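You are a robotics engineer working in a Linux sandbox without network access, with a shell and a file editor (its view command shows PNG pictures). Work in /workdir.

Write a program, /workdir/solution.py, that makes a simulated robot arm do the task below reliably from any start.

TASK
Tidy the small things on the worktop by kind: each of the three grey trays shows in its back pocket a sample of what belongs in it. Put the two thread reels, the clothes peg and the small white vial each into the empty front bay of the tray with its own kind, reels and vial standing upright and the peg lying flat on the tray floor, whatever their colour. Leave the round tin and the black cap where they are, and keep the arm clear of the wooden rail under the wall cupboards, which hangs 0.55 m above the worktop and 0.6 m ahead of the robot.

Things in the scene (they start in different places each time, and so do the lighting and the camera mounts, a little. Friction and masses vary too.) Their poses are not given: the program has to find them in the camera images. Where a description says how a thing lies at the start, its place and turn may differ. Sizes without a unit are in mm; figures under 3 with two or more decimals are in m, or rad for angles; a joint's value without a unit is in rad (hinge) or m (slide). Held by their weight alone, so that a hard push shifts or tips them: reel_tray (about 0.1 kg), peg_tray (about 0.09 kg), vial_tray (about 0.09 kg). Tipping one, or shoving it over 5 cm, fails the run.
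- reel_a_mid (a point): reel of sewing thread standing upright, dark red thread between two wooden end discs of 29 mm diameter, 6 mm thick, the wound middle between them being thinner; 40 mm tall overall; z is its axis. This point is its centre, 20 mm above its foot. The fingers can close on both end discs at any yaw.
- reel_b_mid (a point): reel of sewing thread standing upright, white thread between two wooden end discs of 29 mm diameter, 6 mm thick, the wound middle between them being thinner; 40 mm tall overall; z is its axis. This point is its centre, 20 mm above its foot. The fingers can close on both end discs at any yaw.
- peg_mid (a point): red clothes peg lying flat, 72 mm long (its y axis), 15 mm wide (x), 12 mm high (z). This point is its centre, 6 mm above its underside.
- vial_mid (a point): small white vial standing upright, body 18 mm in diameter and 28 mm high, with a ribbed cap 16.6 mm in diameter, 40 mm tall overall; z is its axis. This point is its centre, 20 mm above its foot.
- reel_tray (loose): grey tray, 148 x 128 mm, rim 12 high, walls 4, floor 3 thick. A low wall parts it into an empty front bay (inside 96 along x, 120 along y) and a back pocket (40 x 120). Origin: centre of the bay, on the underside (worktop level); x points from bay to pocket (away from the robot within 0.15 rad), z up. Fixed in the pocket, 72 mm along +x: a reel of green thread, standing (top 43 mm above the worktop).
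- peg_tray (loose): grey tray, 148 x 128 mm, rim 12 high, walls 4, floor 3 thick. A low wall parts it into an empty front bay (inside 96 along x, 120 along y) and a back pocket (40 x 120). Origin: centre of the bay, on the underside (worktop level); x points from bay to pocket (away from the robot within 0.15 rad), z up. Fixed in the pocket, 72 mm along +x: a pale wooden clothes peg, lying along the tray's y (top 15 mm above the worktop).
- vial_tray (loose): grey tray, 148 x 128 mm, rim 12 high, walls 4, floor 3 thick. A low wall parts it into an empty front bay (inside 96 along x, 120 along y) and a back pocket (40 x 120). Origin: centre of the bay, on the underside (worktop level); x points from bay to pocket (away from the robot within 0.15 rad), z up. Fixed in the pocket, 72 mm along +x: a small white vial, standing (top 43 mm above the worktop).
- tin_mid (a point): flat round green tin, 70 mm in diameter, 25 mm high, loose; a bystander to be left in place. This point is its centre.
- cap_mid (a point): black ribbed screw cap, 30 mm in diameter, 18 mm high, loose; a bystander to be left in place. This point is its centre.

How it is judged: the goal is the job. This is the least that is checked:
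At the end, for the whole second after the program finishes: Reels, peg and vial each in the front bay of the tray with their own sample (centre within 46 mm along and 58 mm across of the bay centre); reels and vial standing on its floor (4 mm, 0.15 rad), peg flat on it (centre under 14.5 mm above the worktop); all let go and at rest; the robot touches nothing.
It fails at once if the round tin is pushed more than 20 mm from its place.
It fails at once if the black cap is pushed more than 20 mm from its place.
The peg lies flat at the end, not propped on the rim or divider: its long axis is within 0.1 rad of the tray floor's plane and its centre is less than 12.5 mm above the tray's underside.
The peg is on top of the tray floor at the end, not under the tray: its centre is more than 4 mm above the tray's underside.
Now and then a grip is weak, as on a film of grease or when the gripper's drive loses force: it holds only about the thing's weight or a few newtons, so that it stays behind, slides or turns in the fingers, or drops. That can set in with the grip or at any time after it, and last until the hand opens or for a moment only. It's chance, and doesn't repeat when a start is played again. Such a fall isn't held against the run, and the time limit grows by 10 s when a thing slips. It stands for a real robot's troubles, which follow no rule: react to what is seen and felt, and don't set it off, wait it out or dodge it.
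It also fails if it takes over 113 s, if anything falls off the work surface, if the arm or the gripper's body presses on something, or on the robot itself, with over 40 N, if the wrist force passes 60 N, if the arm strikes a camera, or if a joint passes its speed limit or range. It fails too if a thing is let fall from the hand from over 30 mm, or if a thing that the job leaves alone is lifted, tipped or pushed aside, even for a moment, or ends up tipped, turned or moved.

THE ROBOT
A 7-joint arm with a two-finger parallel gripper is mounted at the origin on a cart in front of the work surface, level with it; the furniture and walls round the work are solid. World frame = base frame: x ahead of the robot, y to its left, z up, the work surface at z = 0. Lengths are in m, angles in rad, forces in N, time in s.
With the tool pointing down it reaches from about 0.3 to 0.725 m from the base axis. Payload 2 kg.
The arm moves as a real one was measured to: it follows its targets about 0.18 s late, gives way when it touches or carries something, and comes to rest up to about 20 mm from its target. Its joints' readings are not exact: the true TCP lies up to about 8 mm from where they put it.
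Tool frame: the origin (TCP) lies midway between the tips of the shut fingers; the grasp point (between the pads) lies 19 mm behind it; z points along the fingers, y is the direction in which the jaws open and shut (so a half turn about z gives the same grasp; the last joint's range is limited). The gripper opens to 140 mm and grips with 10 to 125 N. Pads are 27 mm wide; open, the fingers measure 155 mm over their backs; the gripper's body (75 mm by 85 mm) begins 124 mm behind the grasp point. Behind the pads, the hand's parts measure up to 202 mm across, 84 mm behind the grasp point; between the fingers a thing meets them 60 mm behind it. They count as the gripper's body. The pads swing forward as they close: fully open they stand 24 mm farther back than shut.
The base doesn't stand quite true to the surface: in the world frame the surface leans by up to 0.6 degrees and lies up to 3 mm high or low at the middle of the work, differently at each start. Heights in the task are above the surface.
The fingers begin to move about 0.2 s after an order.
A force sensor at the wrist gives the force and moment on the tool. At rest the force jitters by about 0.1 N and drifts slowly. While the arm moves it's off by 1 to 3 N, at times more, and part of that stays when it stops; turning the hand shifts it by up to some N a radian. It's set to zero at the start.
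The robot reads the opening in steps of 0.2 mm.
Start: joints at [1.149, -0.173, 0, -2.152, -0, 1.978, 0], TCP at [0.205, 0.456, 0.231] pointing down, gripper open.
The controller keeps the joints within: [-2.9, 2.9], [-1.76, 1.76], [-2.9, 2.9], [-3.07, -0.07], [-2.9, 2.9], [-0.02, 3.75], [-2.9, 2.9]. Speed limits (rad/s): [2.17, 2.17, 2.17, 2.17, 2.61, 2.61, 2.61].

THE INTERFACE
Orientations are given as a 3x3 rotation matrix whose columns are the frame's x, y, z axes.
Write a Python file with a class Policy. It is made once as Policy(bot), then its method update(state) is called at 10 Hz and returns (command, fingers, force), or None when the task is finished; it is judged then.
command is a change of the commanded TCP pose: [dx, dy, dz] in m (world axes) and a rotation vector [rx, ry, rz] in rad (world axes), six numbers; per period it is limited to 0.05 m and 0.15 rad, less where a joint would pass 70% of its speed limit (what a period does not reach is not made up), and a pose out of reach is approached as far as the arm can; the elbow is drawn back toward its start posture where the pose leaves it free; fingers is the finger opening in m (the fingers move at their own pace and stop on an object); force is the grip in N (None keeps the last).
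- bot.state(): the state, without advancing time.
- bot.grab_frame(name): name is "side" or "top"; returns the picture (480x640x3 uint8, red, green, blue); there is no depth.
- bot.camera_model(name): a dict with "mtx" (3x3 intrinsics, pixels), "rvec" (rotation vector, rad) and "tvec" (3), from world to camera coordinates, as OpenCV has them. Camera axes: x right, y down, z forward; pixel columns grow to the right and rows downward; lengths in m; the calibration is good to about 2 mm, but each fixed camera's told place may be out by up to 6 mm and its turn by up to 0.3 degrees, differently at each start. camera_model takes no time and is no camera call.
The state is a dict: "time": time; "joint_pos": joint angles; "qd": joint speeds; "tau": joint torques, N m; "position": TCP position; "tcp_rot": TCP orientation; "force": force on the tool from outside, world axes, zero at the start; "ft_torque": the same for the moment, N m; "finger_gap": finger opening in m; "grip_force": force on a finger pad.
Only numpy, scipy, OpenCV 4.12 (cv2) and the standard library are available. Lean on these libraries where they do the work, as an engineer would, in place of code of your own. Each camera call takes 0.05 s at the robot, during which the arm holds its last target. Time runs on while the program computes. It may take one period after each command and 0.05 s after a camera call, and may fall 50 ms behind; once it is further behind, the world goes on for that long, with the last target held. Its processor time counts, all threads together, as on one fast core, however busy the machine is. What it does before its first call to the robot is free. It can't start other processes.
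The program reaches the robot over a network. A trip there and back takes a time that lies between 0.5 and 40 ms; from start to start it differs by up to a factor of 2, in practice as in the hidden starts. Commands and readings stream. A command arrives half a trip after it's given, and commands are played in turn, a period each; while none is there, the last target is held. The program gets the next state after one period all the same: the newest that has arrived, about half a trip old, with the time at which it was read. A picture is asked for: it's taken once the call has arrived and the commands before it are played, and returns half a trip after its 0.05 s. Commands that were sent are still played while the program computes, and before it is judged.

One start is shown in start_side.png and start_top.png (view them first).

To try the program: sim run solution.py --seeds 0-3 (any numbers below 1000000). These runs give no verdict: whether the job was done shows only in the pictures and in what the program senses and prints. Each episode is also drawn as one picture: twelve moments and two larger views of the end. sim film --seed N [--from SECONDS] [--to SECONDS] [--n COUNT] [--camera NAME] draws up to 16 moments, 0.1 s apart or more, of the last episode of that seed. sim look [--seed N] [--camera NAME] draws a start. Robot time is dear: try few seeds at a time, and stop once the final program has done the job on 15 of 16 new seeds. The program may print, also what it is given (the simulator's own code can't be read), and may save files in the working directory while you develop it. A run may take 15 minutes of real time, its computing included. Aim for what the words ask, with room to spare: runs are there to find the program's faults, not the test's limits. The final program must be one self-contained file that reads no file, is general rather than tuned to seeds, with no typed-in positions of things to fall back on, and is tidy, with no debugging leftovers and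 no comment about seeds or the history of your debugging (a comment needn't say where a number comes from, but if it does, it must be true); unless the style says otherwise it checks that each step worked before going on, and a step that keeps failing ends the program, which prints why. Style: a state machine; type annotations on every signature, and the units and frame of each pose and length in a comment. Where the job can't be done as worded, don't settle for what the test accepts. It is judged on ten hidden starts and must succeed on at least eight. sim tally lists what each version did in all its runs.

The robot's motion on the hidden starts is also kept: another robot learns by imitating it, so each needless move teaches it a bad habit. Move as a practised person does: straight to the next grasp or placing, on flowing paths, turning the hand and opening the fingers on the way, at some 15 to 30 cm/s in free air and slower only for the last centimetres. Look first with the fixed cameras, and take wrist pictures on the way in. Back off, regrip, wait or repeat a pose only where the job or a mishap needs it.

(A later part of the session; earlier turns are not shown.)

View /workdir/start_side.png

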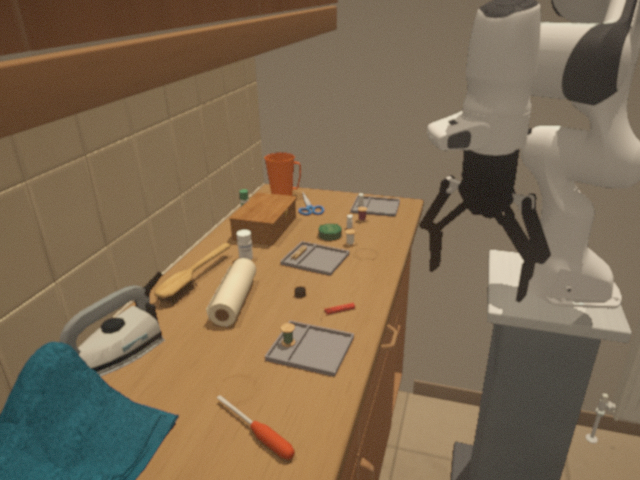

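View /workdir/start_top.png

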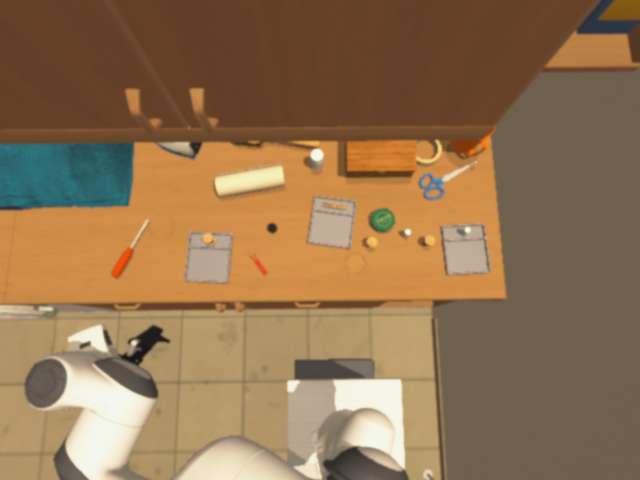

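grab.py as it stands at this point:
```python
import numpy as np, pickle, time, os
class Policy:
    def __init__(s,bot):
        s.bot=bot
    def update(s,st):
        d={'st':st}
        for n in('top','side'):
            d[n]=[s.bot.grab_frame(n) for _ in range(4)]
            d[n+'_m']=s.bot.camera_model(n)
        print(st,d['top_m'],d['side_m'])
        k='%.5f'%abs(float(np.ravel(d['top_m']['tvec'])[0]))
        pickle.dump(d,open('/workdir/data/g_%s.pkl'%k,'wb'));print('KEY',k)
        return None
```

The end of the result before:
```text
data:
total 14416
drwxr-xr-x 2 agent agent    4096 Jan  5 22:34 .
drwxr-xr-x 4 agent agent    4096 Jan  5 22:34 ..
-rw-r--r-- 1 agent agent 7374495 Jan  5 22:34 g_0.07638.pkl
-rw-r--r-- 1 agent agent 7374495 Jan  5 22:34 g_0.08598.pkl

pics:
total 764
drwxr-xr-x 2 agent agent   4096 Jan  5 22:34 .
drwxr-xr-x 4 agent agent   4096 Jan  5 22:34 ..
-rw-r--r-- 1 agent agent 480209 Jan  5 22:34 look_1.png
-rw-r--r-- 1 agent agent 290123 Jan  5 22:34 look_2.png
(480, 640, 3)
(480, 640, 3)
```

```bash
cd /workdir; mv data/g_0.08598.pkl data/s0.pkl; mv data/g_0.07638.pkl data/s1.pkl
cat > collect.sh <<'E'
sim run grab.py --seeds $1 | awk '/^seed/{s=$2; sub(":","",s)} /KEY/{print s,$2}' | while read s k; do mv data/g_$k.pkl data/s$s.pkl; done
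E
bash collect.sh 2-11; ls data
cat > ortho.py <<'E'
import pickle,cv2,numpy as np,sys
def ortho(img,m,z=0,res=0.001,x=(0.3,0.7),y=(-0.45,0.6)):
    xs=np.arange(x[1],x[0],-res);ys=np.arange(y[1],y[0],-res)
    X,Y=np.meshgrid(xs,ys,indexing='ij');P=np.stack([X,Y,X*0+z],-1)
    R=cv2.Rodrigues(m['rvec'])[0];c=(P@R.T+m['tvec'])@m['mtx'].T
    return cv2.remap(img,(c[...,0]/c[...,2]).astype('f4'),(c[...,1]/c[...,2]).astype('f4'),cv2.INTER_CUBIC)
if __name__=='__main__':
    o=[]
    for s in range(12):
        d=pickle.load(open(f'data/s{s}.pkl','rb'))
        for n in('top','side'):
            m=d[n+'_m'];R=cv2.Rodrigues(m['rvec'])[0];print(s,n,(-R.T@m['tvec']).round(3),np.std(d[n][0].astype(float)-d[n][1])/1.414,m['mtx'][0])
        o.append(ortho(d['top'][0],d['top_m'],res=0.0011))
    cv2.imwrite('o.png',np.vstack([np.hstack(o[i:i+2]) for i in range(0,12,2)])[...,::-1])
E
python3 ortho.py
```

View /workdir/o.png

```text
s0.pkl
s1.pkl
s10.pkl
s11.pkl
s2.pkl
s3.pkl
s4.pkl
s5.pkl
s6.pkl
s7.pkl
s8.pkl
s9.pkl
0 top [0.276 0.079 1.335] 0.4741586253242786 [454.16434587   0.         318.8884615 ]
0 side [0.21  1.178 0.691] 2.447139203794065 [514.35176302   0.         335.67267054]
1 top [0.287 0.076 1.33 ] 0.49057503182716367 [454.16434587   0.         318.8884615 ]
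1 side [0.234 1.187 0.707] 2.4152512258545458 [514.35176302   0.         335.67267054]
2 top [0.26  0.059 1.356] 0.48534157097841996 [454.16434587   0.         318.8884615 ]
2 side [0.232 1.177 0.707] 2.4043649775271336 [514.35176302   0.         335.67267054]
3 top [0.264 0.064 1.347] 0.47488280703704994 [454.16434587   0.         318.8884615 ]
3 side [0.203 1.177 0.695] 2.5230947658679126 [514.35176302   0.         335.67267054]
4 top [0.286 0.076 1.329] 0.4850051589823045 [454.16434587   0.         318.8884615 ]
4 side [0.221 1.189 0.709] 2.5163758595520345 [514.35176302   0.         335.67267054]
5 top [0.253 0.062 1.354] 0.4967756465882929 [454.16434587   0.         318.8884615 ]
5 side [0.239 1.17  0.7  ] 2.552827962723741 [514.35176302   0.         335.67267054]
6 top [0.27  0.053 1.36 ] 0.5061476303605961 [454.16434587   0.         318.8884615 ]
6 side [0.218 1.175 0.713] 2.5457577612042903 [514.35176302   0.         335.67267054]
7 top [0.271 0.074 1.325] 0.5118495080599048 [454.16434587   0.         318.8884615 ]
7 side [0.209 1.157 0.685] 2.2243032331816592 [514.35176302   0.         335.67267054]
8 top [0.256 0.081 1.347] 0.4849071132718151 [454.16434587   0.         318.8884615 ]
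8 side [0.241 1.19  0.699] 2.291771168672662 [514.35176302   0.         335.67267054]
9 top [0.259 0.074 1.353] 0.521474148032474 [454.16434587   0.         318.8884615 ]
9 side [0.234 1.164 0.686] 2.223455833563372 [514.35176302   0.         335.67267054]
10 top [0.274 0.065 1.362] 0.46101151820470987 [454.16434587   0.         318.8884615 ]
10 side [0.23  1.199 0.69 ] 2.2086072334869624 [514.35176302   0.         335.67267054]
11 top [0.248 0.077 1.322] 0.49055656472485093 [454.16434587   0.         318.8884615 ]
11 side [0.213 1.181 0.679] 2.397691383569303 [514.35176302   0.         335.67267054]
```

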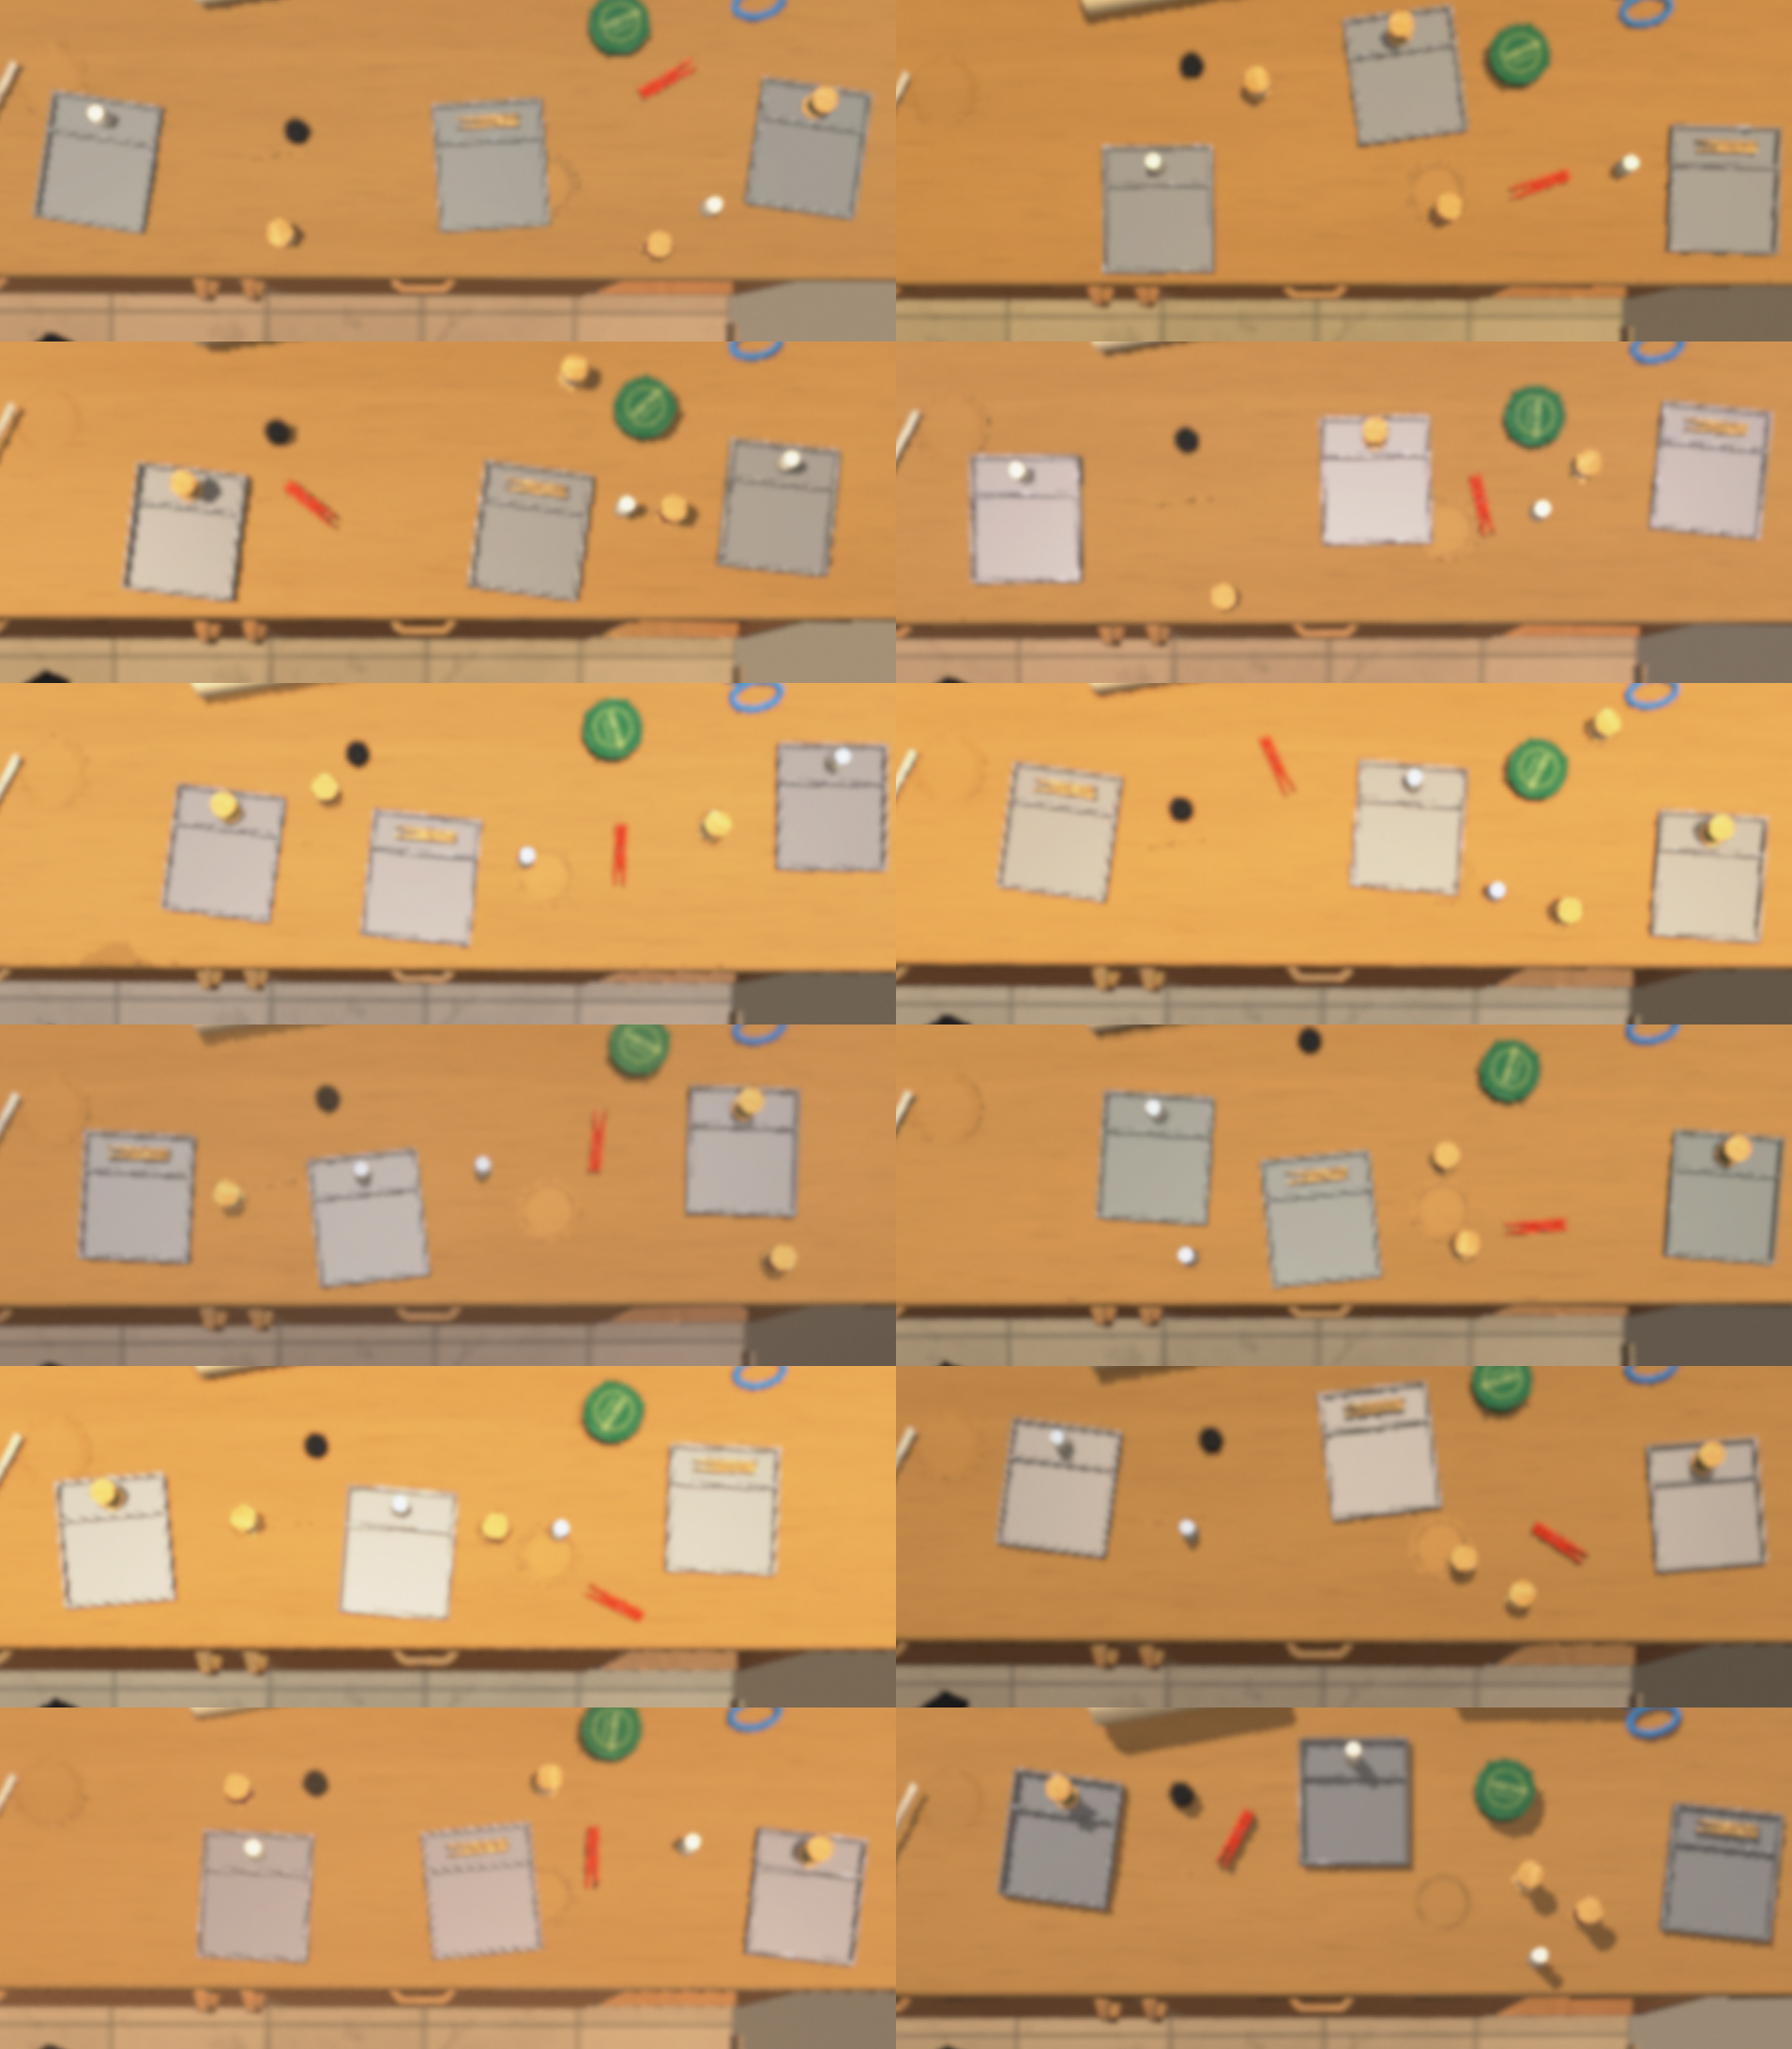

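```bash
cd /workdir; cat > v.py <<'E'
import pickle,cv2,numpy as np
o=[]
for s in (0,2,5,11):
    d=pickle.load(open(f'data/s{s}.pkl','rb'))
    o.append(cv2.resize(d['side'][0][160:400,240:570],None,fx=3,fy=3,interpolation=cv2.INTER_CUBIC))
cv2.imwrite('o.png',np.vstack([np.hstack(o[:2]),np.hstack(o[2:])])[...,::-1])
E
python3 v.py
cat > fk.py <<'E'
import numpy as np
DH=[(0,.333,0),(0,0,-np.pi/2),(0,.316,np.pi/2),(.0825,0,np.pi/2),(-.0825,.384,-np.pi/2),(0,0,np.pi/2),(.088,0,np.pi/2),(0,.107,0)]
def fk(q):
    T=np.eye(4);o=[]
    for (a,d,al),t in zip(DH,list(q)+[0]):
        c,s,ca,sa=np.cos(t),np.sin(t),np.cos(al),np.sin(al)
        T=T@np.array([[c,-s,0,a],[s*ca,c*ca,-sa,-d*sa],[s*sa,c*sa,ca,d*ca],[0,0,0,1]]);o.append(T)
    return o
if __name__=='__main__':
    import pickle
    for s in range(3):
        st=pickle.load(open(f'data/s{s}.pkl','rb'))['st'];o=fk(st['joint_pos']);T=o[-1]
        print(T[:3,:3].T@(st['position']-T[:3,3]),(T[:3,:3].T@st['tcp_rot']).round(3))
    print([t[:3,3].round(3) for t in o])
E
python3 fk.py
```

View /workdir/o.png

```text
[ 7.43226486e-17 -8.03052155e-16  2.43866000e-01] [[ 1.  0. -0.]
 [-0.  1. -0.]
 [ 0.  0.  1.]]
[ 3.42645631e-17 -7.48438138e-16  2.43866000e-01] [[ 1.  0.  0.]
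 [-0.  1. -0.]
 [-0.  0.  1.]]
[ 1.05343234e-16 -8.15538351e-16  2.43866000e-01] [[ 1.  0. -0.]
 [-0.  1. -0.]
 [ 0.  0.  1.]]
[array([0.   , 0.   , 0.333]), array([0.   , 0.   , 0.333]), array([-0.022, -0.049,  0.644]), array([0.011, 0.026, 0.658]), array([0.169, 0.377, 0.58 ]), array([0.169, 0.377, 0.58 ]), array([0.205, 0.457, 0.58 ]), array([0.205, 0.457, 0.473])]
```

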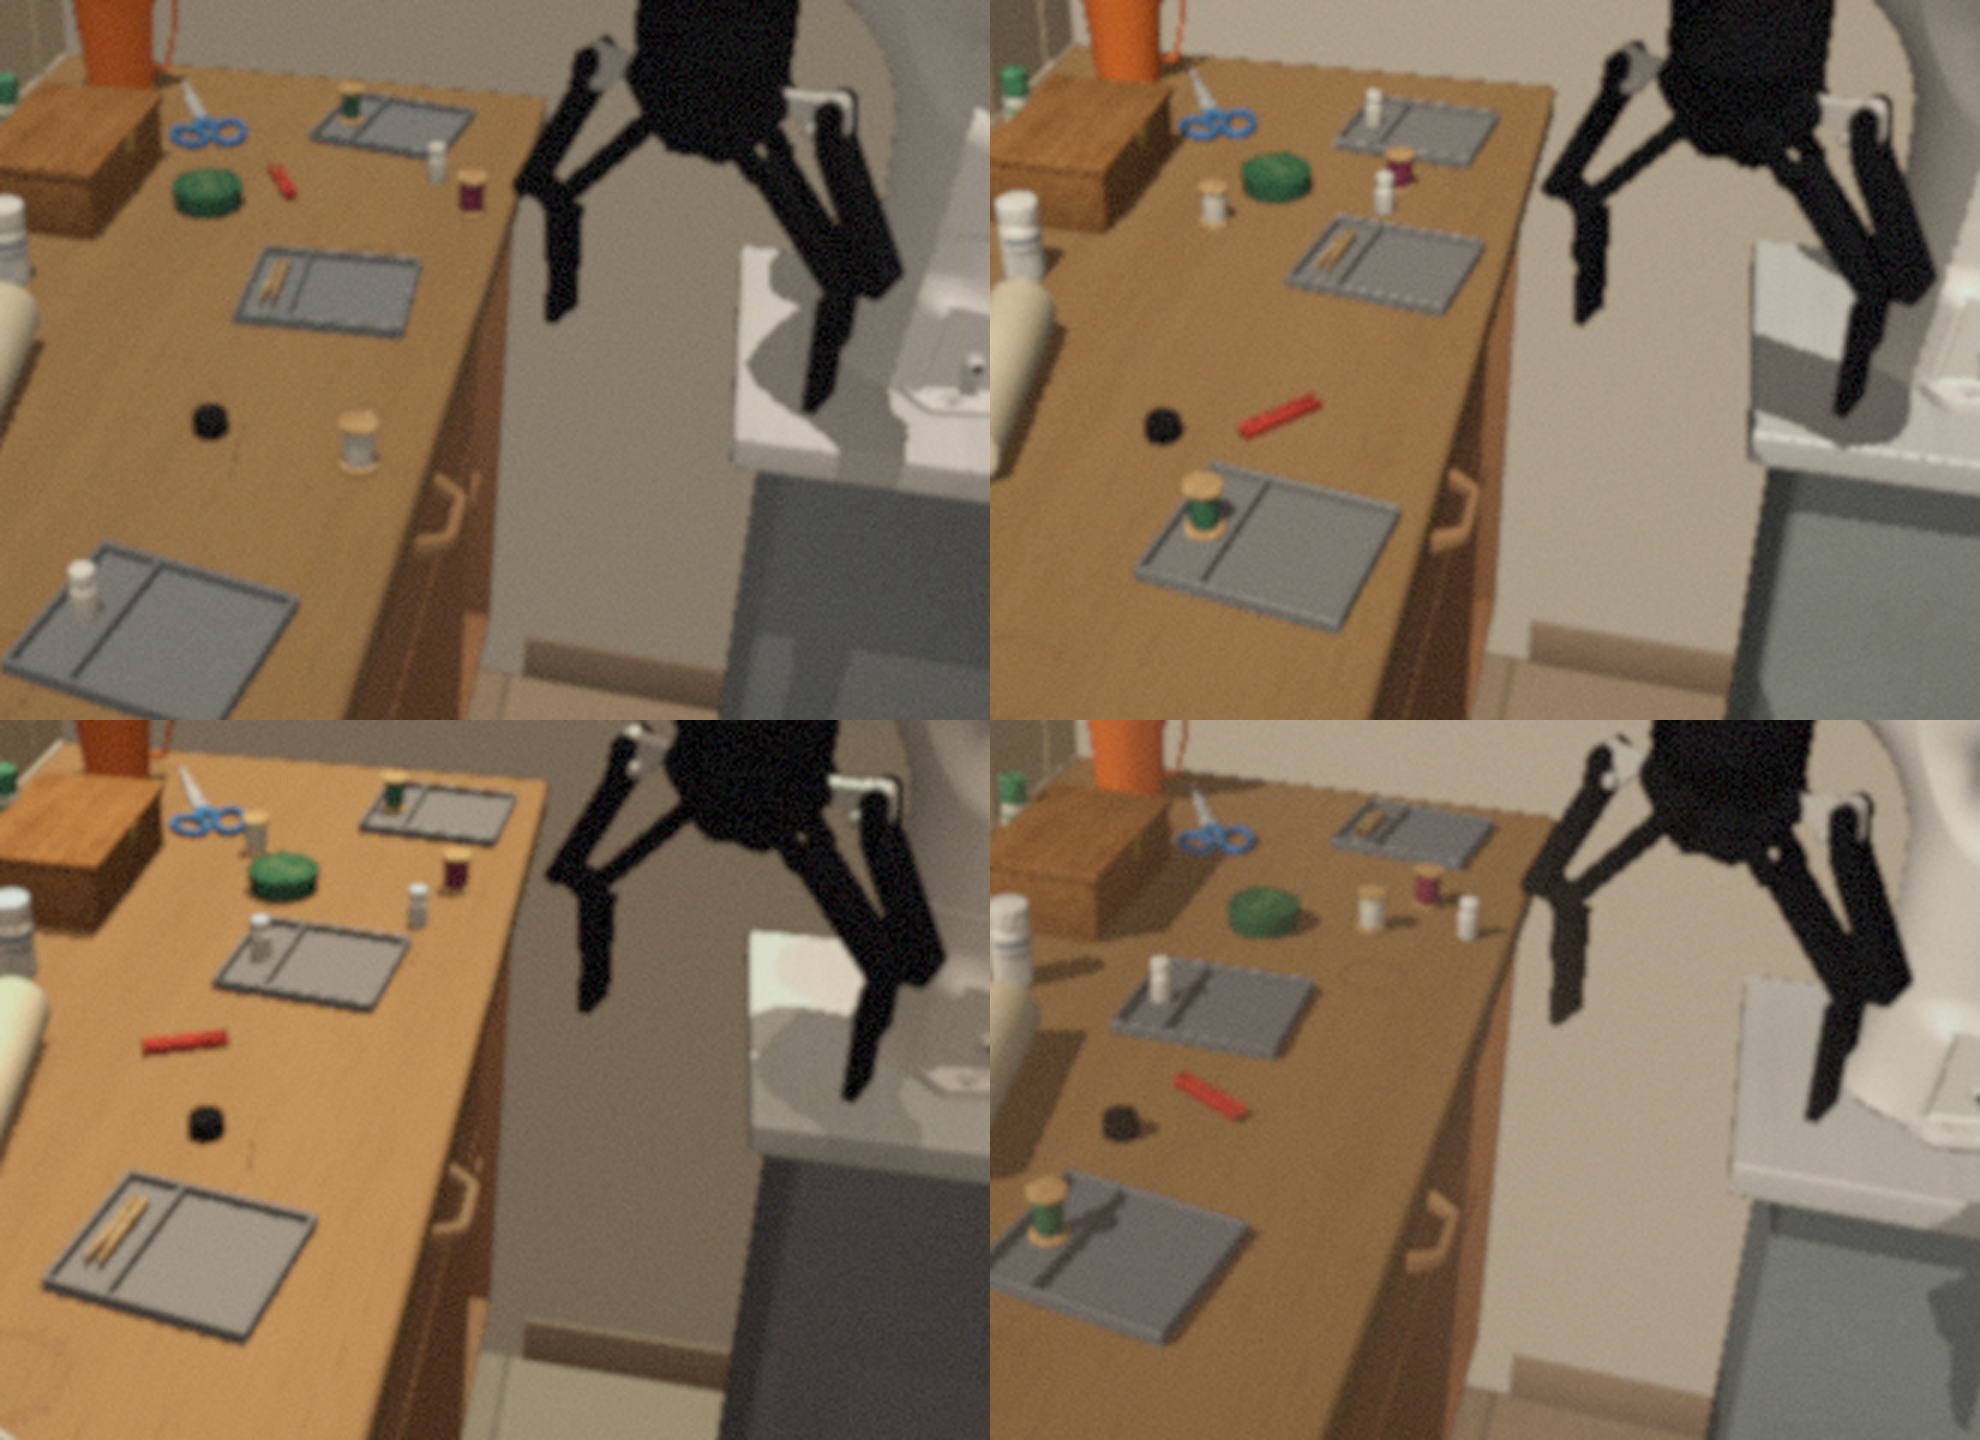

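```bash
cd /workdir; cat > mot.py <<'E'
import numpy as np, pickle
from scipy.spatial.transform import Rotation as Ro
def down(a): return np.array([[np.cos(a),np.sin(a),0],[np.sin(a),-np.cos(a),0],[0,0,-1.]])
class Policy:
    def __init__(s,bot):
        s.bot=bot;s.g=s.run();s.log=[];s.pics=[]
    def update(s,st):
        s.st=st
        return next(s.g,None)
    def snap(s):
        a=s.bot.state();i=s.bot.grab_frame('side');b=s.bot.state();t=s.bot.grab_frame('top')
        print(s.st['time'],a['time'],b['time'],s.bot.state()['time'])
        s.pics.append((b,i,t))
    def run(s):
        p=s.st['position'].copy();R=s.st['tcp_rot'].copy();a=1.149
        s.snap()
        for P,A,gap,n in [((.45,.25,.10),1.0,.07,16),((.45,.25,.06),1.0,.05,6),((.6,0.05,.075),0,.07,14),((.45,-.25,.08),-1.5,.06,18),((.455,-.25,.08),-1.5,.03,1),((.46,-.25,.08),-1.5,.0,1),((.46,-.245,.08),-1.5,.1,1),((.46,-.24,.08),-1.5,.07,1),((.6,-.25,.075),0.5,.07,14),((.42,0.,.08),1.57,.07,16),((.45,.4,.08),0,.07,18)]:
            P=np.array(P);p0=p.copy();a0=a
            for k in range(1,n+9):
                u=min(1,k/n);u=u*u*(3-2*u)
                pn=p0+(P-p0)*u;a=a0+(A-a0)*u;Rn=down(a)
                c=np.r_[pn-p,Ro.from_matrix(Rn@R.T).as_rotvec()];p=pn;R=Rn
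                s.log.append((s.st,p.copy(),R.copy(),gap))
                yield c,gap,20
            print(((s.st['position']-p)*1e3).round(1),Ro.from_matrix(s.st['tcp_rot']@R.T).as_rotvec().round(3),s.st['force'].round(1))
            s.snap()
        pickle.dump((s.log,s.pics,s.bot.camera_model('side'),s.bot.camera_model('top')),open('/workdir/data/mot.pkl','wb'))
E
sim run mot.py --seeds 0; python3 -c "import matplotlib" ; cat > v.py <<'E'
import pickle,cv2,numpy as np
from scipy.spatial.transform import Rotation as Ro
np.set_printoptions(suppress=True,linewidth=200)
log,pics,ms,mt=pickle.load(open('data/mot.pkl','rb'))
for st,p,R,g in log[:125]: print('%.2f'%st['time'],(p*1e3).round(1),((st['position']-p)*1e3).round(1),(Ro.from_matrix(st['tcp_rot']@R.T).as_rotvec()*1e3).round(),st['force'].round(1),g,round(st['finger_gap'],4))
o=[]
for st,a,b in pics:
    r=[]
    for im,m in((a,ms),(b,mt)):
        u=cv2.projectPoints(st['position'][None],m['rvec'],m['tvec'],m['mtx'],None)[0].ravel()
        c=cv2.resize(cv2.getRectSubPix(im,(100,130),(u[0],u[1]-30)),None,fx=3,fy=3,interpolation=cv2.INTER_CUBIC);cv2.circle(c,(150,285),2,(0,255,0),-1);r.append(c)
    o.append(np.hstack(r))
cv2.imwrite('o.png',np.vstack([np.hstack(o[i:i+3]) for i in range(0,12,3)])[...,::-1])
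E
python3 v.py
```

View /workdir/o.png

```text
seed 0: ran (21.93 s)
  peaks (forces smoothed over 0.04 s; joint_speed as a share of its limit): {'wrist_N': 1.31, 'joint_speed': 0.7}
  printed:
    0.0 0.0 0.05 0.1
    [-4.4 -6.5 -0.8] [-0.017  0.002 -0.006] [ 0.1  0.1 -0.4]
    2.5 2.5 2.5583 2.6083
    [-1.7 -4.9 -1.3] [-0.019  0.006 -0.008] [ 0.1  0.3 -0.2]
    4.0083 4.0083 4.0583 4.1083
    [ 0.  -0.7 -2.6] [-0.003 -0.016  0.011] [ 2.  -2.2 -0.5]
    6.3083 6.3083 6.3583 6.4083
    [ 0.4  2.9 -4.9] [0.013 0.019 0.005] [ 0.1 -5.7 -0.2]
    9.0083 9.0083 9.0667 9.1167
    [-2.4  5.3 -5.2] [0.015 0.016 0.006] [-0.1 -6.1 -0.1]
    10.0167 10.0167 10.0667 10.1167
    [-4.   6.7 -3.8] [0.015 0.011 0.006] [ 0.2 -5.6 -0.2]
    11.0167 11.0167 11.0667 11.1167
    [-2.1  5.5 -4. ] [0.015 0.012 0.005] [ 0.6 -5.6 -0.6]
    12.0167 12.0167 12.075 12.125
    [-0.2  4.5 -4.1] [0.015 0.012 0.005] [ 0.6 -5.9 -0.2]
    13.025 13.025 13.075 13.125
    [ 1.2  4.3 -2. ] [ 0.007 -0.018 -0.343] [ 1.9 -1.8 -0. ]
    15.325 15.325 15.375 15.425
    [-1.6 -0.5 -1.9] [-0.005  0.023 -0.338] [-0.3 -0.1 -0.3]
    17.825 17.825 17.8833 17.9333
    [  0.8 -21.9  -4.1] [ 0.003 -0.013 -0.239] [ 2.7 -2.9 -0.2]
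    20.5333 20.5333 20.5833 20.6333
seed 0 drawn, picture: /workdir/pics/film_13_0.png
1 run
0.00 [207.2 453.3 227.5] [-2.8  2.3  1.4] [-4.  2.  2.] [0. 0. 0.] 0.07 0.14
0.20 [215.  446.8 223.4] [-10.5   8.8   5.5] [-4.  2.  6.] [-0.3 -0.1 -0.3] 0.07 0.14
0.30 [227.1 436.6 217.1] [-22.5  18.6  11.6] [-5.  2. 13.] [-0.7  0.2  0.4] 0.07 0.14
0.40 [242.8 423.5 208.8] [-36.3  29.1  18. ] [-8.  4. 17.] [-1.5  0.7  0.7] 0.07 0.1177
0.50 [261.4 407.9 199.1] [-48.2  38.8  23.4] [-11.   8.  18.] [-1.3  0.8  0.5] 0.07 0.0926
0.60 [282.1 390.6 188.2] [-56.5  47.3  27.1] [-12.  12.  20.] [-1.9  0.6  0.1] 0.07 0.0706
0.70 [304.3 372.  176.5] [-61.1  53.1  29.5] [-12.  15.  21.] [-1.8  0.6  0.1] 0.07 0.07
0.80 [327.2 352.8 164.5] [-63.2  56.1  31.1] [-12.  16.  22.] [-1.   1.  -0.8] 0.07 0.07
0.90 [350.1 333.6 152.5] [-64.2  56.7  32.4] [-10.  16.  22.] [-0.7 -0.3 -0.6] 0.07 0.07
1.00 [372.3 315.1 140.8] [-64.4  55.1  33.5] [-7. 16. 21.] [ 0.4  0.5 -1.1] 0.07 0.07
1.10 [393.  297.7 129.9] [-63.3  52.   34. ] [-2. 15. 19.] [ 0.3 -0.1 -0.4] 0.07 0.07
1.20 [411.6 282.1 120.2] [-60.4  47.8  32.9] [ 1. 15. 17.] [ 1.5  1.2 -0.7] 0.07 0.07
1.30 [427.3 269.  111.9] [-55.1  42.   30.1] [ 3. 13. 14.] [-1.2 -0.5 -0.5] 0.07 0.07
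1.40 [439.4 258.8 105.5] [-47.2  34.   25.6] [ 1. 10. 10.] [ 0.8  1.7 -0.8] 0.07 0.07
1.50 [447.2 252.3 101.4] [-38.   23.4  18.8] [-3.  7.  6.] [ 1.2  0.8 -0.5] 0.07 0.07
1.60 [450. 250. 100.] [-27.   10.9  10.9] [-8.  5.  1.] [ 0.9  0.6 -0.5] 0.07 0.07
1.70 [450. 250. 100.] [-16.2  -0.    4.3] [-13.   4.  -4.] [ 0.8 -0.8 -0.7] 0.07 0.07
1.80 [450. 250. 100.] [-9.1 -6.2  0.3] [-16.   4.  -7.] [ 0.7 -0.3 -0.8] 0.07 0.07
1.90 [450. 250. 100.] [-5.5 -8.6 -1.4] [-18.   4.  -9.] [ 1.2 -0.2 -0.5] 0.07 0.07
2.00 [450. 250. 100.] [-4.3 -8.5 -1.5] [-18.   4.  -9.] [ 0.8 -0.1 -0.3] 0.07 0.07
2.10 [450. 250. 100.] [-4.3 -7.3 -1. ] [-17.   3.  -7.] [ 0.3  0.1 -0.2] 0.07 0.07
2.20 [450. 250. 100.] [-4.5 -6.5 -0.8] [-17.   2.  -6.] [-0.   0.3 -0.5] 0.07 0.07
2.30 [450. 250. 100.] [-4.6 -6.2 -0.8] [-17.   2.  -6.] [ 0.   0.4 -0.6] 0.07 0.07
2.40 [450. 250. 100.] [-4.5 -6.3 -0.8] [-17.   2.  -6.] [ 0.1  0.4 -0.6] 0.07 0.07
2.50 [450. 250.  97.] [-4.4 -6.5  2.2] [-17.   2.  -6.] [ 0.1  0.1 -0.4] 0.05 0.07
2.71 [450.  250.   89.6] [-4.3 -6.6  9.5] [-17.   2.  -6.] [ 0.2  0.1 -0.5] 0.05 0.07
2.81 [450. 250.  80.] [-4.3 -6.6 19. ] [-17.   3.  -6.] [ 0.2  0.1 -0.2] 0.05 0.07
2.91 [450.  250.   70.4] [-3.6 -5.9 26.8] [-16.   1.  -7.] [ 0.5 -0.5  0.2] 0.05 0.0507
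3.01 [450. 250.  63.] [-2.2 -5.  29.1] [-15.   0.  -8.] [-0.4 -0.7  0.8] 0.05 0.0499
3.11 [450. 250.  60.] [-1.4 -4.4 23.4] [-15.  -0.  -8.] [1.3 1.  0.1] 0.05 0.0499
3.21 [450. 250.  60.] [-1.4 -4.6 13.2] [-17.   1.  -8.] [ 0.  -0.6 -0.5] 0.05 0.0499
3.31 [450. 250.  60.] [-1.7 -5.1  4.6] [-19.   4.  -8.] [ 0.8 -0.6 -1.2] 0.05 0.0499
3.41 [450. 250.  60.] [-1.8 -5.4 -0.1] [-22.   5.  -8.] [-0.3 -0.3 -0.7] 0.05 0.0499
3.51 [450. 250.  60.] [-1.8 -5.4 -1.2] [-22.   6.  -8.] [ 0.   0.2 -0.6] 0.05 0.0499
3.61 [450. 250.  60.] [-1.6 -5.3 -1.2] [-21.   6.  -8.] [-0.2  0.3 -0.3] 0.05 0.0499
3.71 [450. 250.  60.] [-1.5 -5.2 -1.2] [-20.   6.  -8.] [-0.1 -0.  -0.4] 0.05 0.0499
3.81 [450. 250.  60.] [-1.5 -5.1 -1.2] [-20.   6.  -8.] [-0.1 -0.  -0.6] 0.05 0.0499
3.91 [450. 250.  60.] [-1.6 -5.  -1.2] [-20.   6.  -8.] [ 0.2  0.2 -0.4] 0.05 0.0499
4.01 [452.2 247.1  60.2] [-3.8 -2.  -1.5] [-19.   6.   7.] [ 0.1  0.3 -0.2] 0.07 0.0499
4.21 [458.3 238.9  60.8] [-10.    6.3  -2.1] [-18.   7.  47.] [-0.   0.2 -0.2] 0.07 0.0499
4.31 [467.7 226.4  61.8] [-18.9  17.9  -3.1] [-18.   8. 108.] [ 0.   0.7 -0.8] 0.07 0.0499
4.41 [479.7 210.3  63. ] [-28.8  30.3  -4.3] [-17.   9. 177.] [-0.8  1.6 -0.1] 0.07 0.0694
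4.51 [493.7 191.7  64.4] [-38.1  41.1  -5.3] [-15.   9. 234.] [ 0.2  0.7 -0.9] 0.07 0.07
4.61 [509.  171.3  65.9] [-44.8  49.3  -5.3] [-12.   6. 277.] [ 0.2  1.2 -0.2] 0.07 0.07
4.71 [525.  150.   67.5] [-48.2  54.3  -4.4] [-10.   0. 305.] [-0.2 -0.8  0.6] 0.07 0.07
4.81 [541.  128.7  69.1] [-48.8  56.4  -3.6] [ -8.  -7. 320.] [ 0.5 -1.4 -0.4] 0.07 0.07
4.91 [556.3 108.3  70.6] [-47.2  56.   -3.3] [ -7. -15. 321.] [ 2.6 -0.9  0.3] 0.07 0.07
5.01 [570.3  89.7  72. ] [-44.7  53.   -3.2] [ -7. -19. 310.] [ 2.9 -1.7 -0. ] 0.07 0.07
5.11 [582.3  73.6  73.2] [-41.3  47.6  -3.1] [ -8. -20. 287.] [ 0.1 -1.5 -1.5] 0.07 0.07
5.21 [591.7  61.1  74.2] [-36.1  39.9  -2.6] [ -8. -20. 250.] [ 2.5 -3.2 -1. ] 0.07 0.07
5.31 [597.8  52.9  74.8] [-28.9  29.8  -1.9] [ -9. -20. 201.] [ 3.  -3.3 -1.5] 0.07 0.07
5.41 [600.  50.  75.] [-19.5  17.4  -1.2] [-10. -20. 139.] [ 1.6 -1.2 -1.4] 0.07 0.07
5.51 [600.  50.  75.] [-10.4   5.6  -0.8] [-11. -19.  80.] [ 2.2 -3.6  0.5] 0.07 0.07
5.61 [600.  50.  75.] [-4.2 -2.1 -0.9] [-12. -19.  43.] [ 2.7 -2.2  0.4] 0.07 0.07
5.71 [600.  50.  75.] [-1.1 -5.8 -1.4] [-14. -18.  25.] [ 3.  -3.4  0.2] 0.07 0.07
5.81 [600.  50.  75.] [-0.1 -5.9 -1.9] [-14. -18.  18.] [ 2.7 -2.  -0.2] 0.07 0.07
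5.91 [600.  50.  75.] [-0.1 -4.  -2.1] [-13. -17.  16.] [ 2.4 -2.2 -0. ] 0.07 0.07
6.01 [600.  50.  75.] [-0.1 -2.3 -2.2] [-10. -17.  14.] [ 2.3 -1.6  0.1] 0.07 0.07
6.11 [600.  50.  75.] [-0.1 -1.4 -2.4] [ -8. -17.  13.] [ 2.3 -1.9 -0.1] 0.07 0.07
6.21 [600.  50.  75.] [-0.  -1.  -2.5] [ -6. -16.  12.] [ 2.2 -2.1 -0.4] 0.07 0.07
6.31 [598.7  47.3  75. ] [ 1.3  2.  -2.6] [ -4. -16.  24.] [ 2.  -2.2 -0.5] 0.06 0.07
6.51 [594.9  39.7  75.2] [ 5.2 10.1 -3. ] [ -0. -16.  61.] [ 2.  -2.2 -0.1] 0.06 0.07
6.61 [588.9  27.8  75.4] [11.2 21.7 -3.3] [ -0. -15. 114.] [ 2.2 -1.5 -0.3] 0.06 0.07
6.71 [581.1  12.1  75.6] [19.1 34.5 -3.6] [ -0. -15. 172.] [ 3.  -1.2  0.4] 0.06 0.06
6.81 [571.7  -6.6  75.9] [28.  46.4 -4.6] [ -1. -14. 225.] [ 3.  -2.3 -0.1] 0.06 0.06
6.91 [561.1 -27.8  76.3] [34.8 56.3 -6.9] [ -0.  -8. 271.] [ 1.9 -0.8  0.7] 0.06 0.06
7.01 [549.6 -50.8  76.7] [39.  63.3 -8.7] [  1.   0. 308.] [ 2.6 -2.2  0.3] 0.06 0.06
7.11 [537.4 -75.1  77.1] [41.1 67.5 -9.1] [  3.   8. 336.] [ 2.3 -1.4  0.5] 0.06 0.06
7.21 [ 525.  -100.    77.5] [41.8 69.4 -8.4] [  4.  14. 355.] [ 2.1 -2.5  0.3] 0.06 0.06
7.31 [ 512.6 -124.9   77.9] [41.7 69.8 -7.3] [  5.  18. 365.] [ 2.9 -2.8  0.1] 0.06 0.06
7.41 [ 500.4 -149.2   78.3] [40.9 68.8 -6.4] [  6.  19. 366.] [ 1.4 -2.4  0.5] 0.06 0.06
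7.51 [ 488.9 -172.2   78.7] [39.  66.4 -5.9] [  6.  19. 358.] [ 1.4 -3.6 -0.7] 0.06 0.06
7.61 [ 478.3 -193.4   79.1] [36.2 62.7 -5.6] [  7.  20. 342.] [ 1.4 -4.6 -1.3] 0.06 0.06
7.71 [ 468.9 -212.1   79.4] [32.4 57.5 -5.5] [  7.  20. 316.] [ 0.9 -3.6 -0.5] 0.06 0.06
7.81 [ 461.1 -227.8   79.6] [28.  50.8 -5.2] [  8.  20. 281.] [ 2.1 -4.5 -0.8] 0.06 0.06
7.91 [ 455.1 -239.7   79.8] [22.9 42.6 -4.9] [  9.  20. 238.] [ 0.5 -3.6  1.2] 0.06 0.06
8.01 [ 451.3 -247.3   80. ] [17.  32.7 -4.6] [ 10.  19. 185.] [-0.1 -6.7 -0.6] 0.06 0.06
8.11 [ 450. -250.   80.] [10.6 21.  -4.3] [ 10.  19. 123.] [ 0.1 -6.4  0.6] 0.06 0.06
8.21 [ 450. -250.   80.] [ 4.8 10.2 -4.1] [11. 19. 66.] [-1.4 -5.5  0.6] 0.06 0.06
8.31 [ 450. -250.   80.] [ 1.1  3.2 -4.1] [10. 19. 31.] [-0.3 -6.6 -0.1] 0.06 0.06
8.41 [ 450. -250.   80.] [-0.7  0.2 -4.1] [11. 19. 14.] [-0.4 -6.4 -0. ] 0.06 0.06
8.51 [ 450. -250.   80.] [-0.6  0.4 -4.2] [11. 19.  8.] [ 0.1 -5.2 -0.3] 0.06 0.06
8.61 [ 450. -250.   80.] [ 0.   1.8 -4.4] [12. 19.  6.] [ 0.2 -6.  -0.5] 0.06 0.06
8.71 [ 450. -250.   80.] [ 0.5  2.8 -4.6] [12. 19.  6.] [ 0.3 -5.9  0. ] 0.06 0.06
8.81 [ 450. -250.   80.] [ 0.7  3.1 -4.7] [12. 19.  6.] [ 0.3 -5.7 -0.3] 0.06 0.06
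8.91 [ 450. -250.   80.] [ 0.5  3.1 -4.8] [13. 19.  5.] [ 0.1 -5.9 -0.1] 0.06 0.06
9.01 [ 455. -250.   80.] [-4.6  2.9 -4.9] [13. 19.  5.] [ 0.1 -5.7 -0.2] 0.03 0.06
9.22 [ 455. -250.   80.] [-4.6  2.7 -4.8] [13. 19.  5.] [-0.1 -6.2 -0.1] 0.03 0.06
9.32 [ 455. -250.   80.] [-4.   3.2 -4.8] [13. 18.  5.] [ 0.1 -6.  -0.4] 0.03 0.06
9.42 [ 455. -250.   80.] [-3.   4.4 -4.8] [13. 17.  6.] [ 0.3 -5.7 -0.3] 0.03 0.0377
9.52 [ 455. -250.   80.] [-2.4  5.3 -4.8] [14. 16.  6.] [ 0.2 -5.8 -0.6] 0.03 0.03
9.62 [ 455. -250.   80.] [-2.2  5.6 -4.9] [14. 16.  6.] [ 0.4 -5.9 -0.2] 0.03 0.03
9.72 [ 455. -250.   80.] [-2.3  5.5 -5. ] [15. 16.  6.] [ 0.  -6.  -0.5] 0.03 0.03
9.82 [ 455. -250.   80.] [-2.3  5.4 -5. ] [15. 16.  6.] [ 0.3 -6.  -0.4] 0.03 0.03
9.92 [ 455. -250.   80.] [-2.4  5.3 -5.1] [15. 16.  6.] [ 0.2 -6.  -0.2] 0.03 0.03
10.02 [ 460. -250.   80.] [-7.4  5.3 -5.2] [15. 16.  6.] [-0.1 -6.1 -0.1] 0.0 0.03
10.22 [ 460. -250.   80.] [-7.3  5.4 -5.2] [16. 16.  6.] [ 0.  -6.1 -0.2] 0.0 0.03
10.32 [ 460. -250.   80.] [-6.7  5.7 -5. ] [15. 15.  5.] [-0.  -6.5 -0.2] 0.0 0.03
10.42 [ 460. -250.   80.] [-5.   6.4 -4.2] [15. 13.  6.] [ 0.1 -5.6  0.3] 0.0 0.0077
10.52 [ 460. -250.   80.] [-4.   7.  -3.8] [15. 12.  6.] [ 0.3 -5.4 -0.2] 0.0 0.0
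10.62 [ 460. -250.   80.] [-3.7  7.1 -3.6] [15. 11.  6.] [ 0.2 -5.5 -0. ] 0.0 0.0
10.72 [ 460. -250.   80.] [-3.8  7.  -3.7] [15. 11.  6.] [ 0.2 -5.6  0.1] 0.0 0.0
10.82 [ 460. -250.   80.] [-3.9  6.8 -3.7] [15. 11.  6.] [ 0.  -5.7 -0.2] 0.0 0.0
10.92 [ 460. -250.   80.] [-4.   6.7 -3.7] [15. 11.  6.] [ 0.3 -5.6 -0.1] 0.0 0.0
11.02 [ 460. -245.   80.] [-4.   1.7 -3.8] [15. 11.  6.] [ 0.2 -5.6 -0.2] 0.1 0.0
11.22 [ 460. -245.   80.] [-3.9  1.8 -3.8] [15. 11.  6.] [-0.3 -5.5 -0.6] 0.1 0.0
11.32 [ 460. -245.   80.] [-3.5  2.7 -3.9] [15. 12.  5.] [-0.5 -6.3 -0.3] 0.1 0.0
11.42 [ 460. -245.   80.] [-2.5  4.6 -3.9] [15. 12.  6.] [ 0.1 -6.2 -0.8] 0.1 0.0223
11.52 [ 460. -245.   80.] [-1.8  6.  -3.9] [15. 12.  6.] [ 0.2 -5.5 -0.4] 0.1 0.0474
11.62 [ 460. -245.   80.] [-1.6  6.3 -3.9] [15. 12.  6.] [ 0.  -5.5 -0.3] 0.1 0.0724
11.72 [ 460. -245.   80.] [-1.8  6.1 -4. ] [15. 12.  6.] [ 0.1 -5.7 -0.1] 0.1 0.0973
11.82 [ 460. -245.   80.] [-2.   5.7 -4. ] [15. 12.  5.] [ 0.4 -5.9 -0.4] 0.1 0.1
11.92 [ 460. -245.   80.] [-2.1  5.5 -4. ] [15. 12.  5.] [ 0.6 -5.8 -0.3] 0.1 0.1
12.02 [ 460. -240.   80.] [-2.1  0.5 -4. ] [15. 12.  5.] [ 0.6 -5.6 -0.6] 0.07 0.1
12.22 [ 460. -240.   80.] [-2.   0.7 -4. ] [15. 12.  6.] [ 0.1 -5.5 -0.4] 0.07 0.1
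12.32 [ 460. -240.   80.] [-1.6  1.6 -4.1] [15. 12.  5.] [ 0.  -5.4 -0.3] 0.07 0.1
12.43 [ 460. -240.   80.] [-0.6  3.5 -4.1] [15. 12.  6.] [ 0.2 -5.1 -0.6] 0.07 0.0777
12.53 [ 460. -240.   80.] [ 0.1  4.9 -4.1] [15. 12.  6.] [ 0.4 -5.1 -0.4] 0.07 0.07
12.62 [ 460. -240.   80.] [ 0.3  5.2 -4.1] [15. 12.  6.] [ 0.6 -5.5 -0.2] 0.07 0.07
12.72 [ 460. -240.   80.] [ 0.1  5.  -4.1] [15. 12.  6.] [ 0.4 -5.4 -0. ] 0.07 0.07
12.82 [ 460. -240.   80.] [-0.   4.6 -4.1] [15. 12.  5.] [ 0.6 -5.4 -0.2] 0.07 0.07
12.93 [ 460. -240.   80.] [-0.2  4.5 -4.1] [15. 12.  5.] [ 0.5 -5.6 -0.3] 0.07 0.07
13.03 [ 462.  -240.1   79.9] [-2.2  4.6 -4.1] [ 15.  13. -24.] [ 0.6 -5.9 -0.2] 0.07 0.07
13.22 [ 467.8 -240.6   79.7] [-7.8  5.1 -3.8] [  15.   13. -105.] [ 0.3 -5.9 -0.1] 0.07 0.07
13.32 [ 476.5 -241.2   79.4] [-16.6   5.9  -3.6] [  12.   15. -227.] [ 0.3 -6.3 -0.2] 0.07 0.07
Traceback (most recent call last):
  File "<string>", line 1, in <module>
    import matplotlib
ModuleNotFoundError: No module named 'matplotlib'
```

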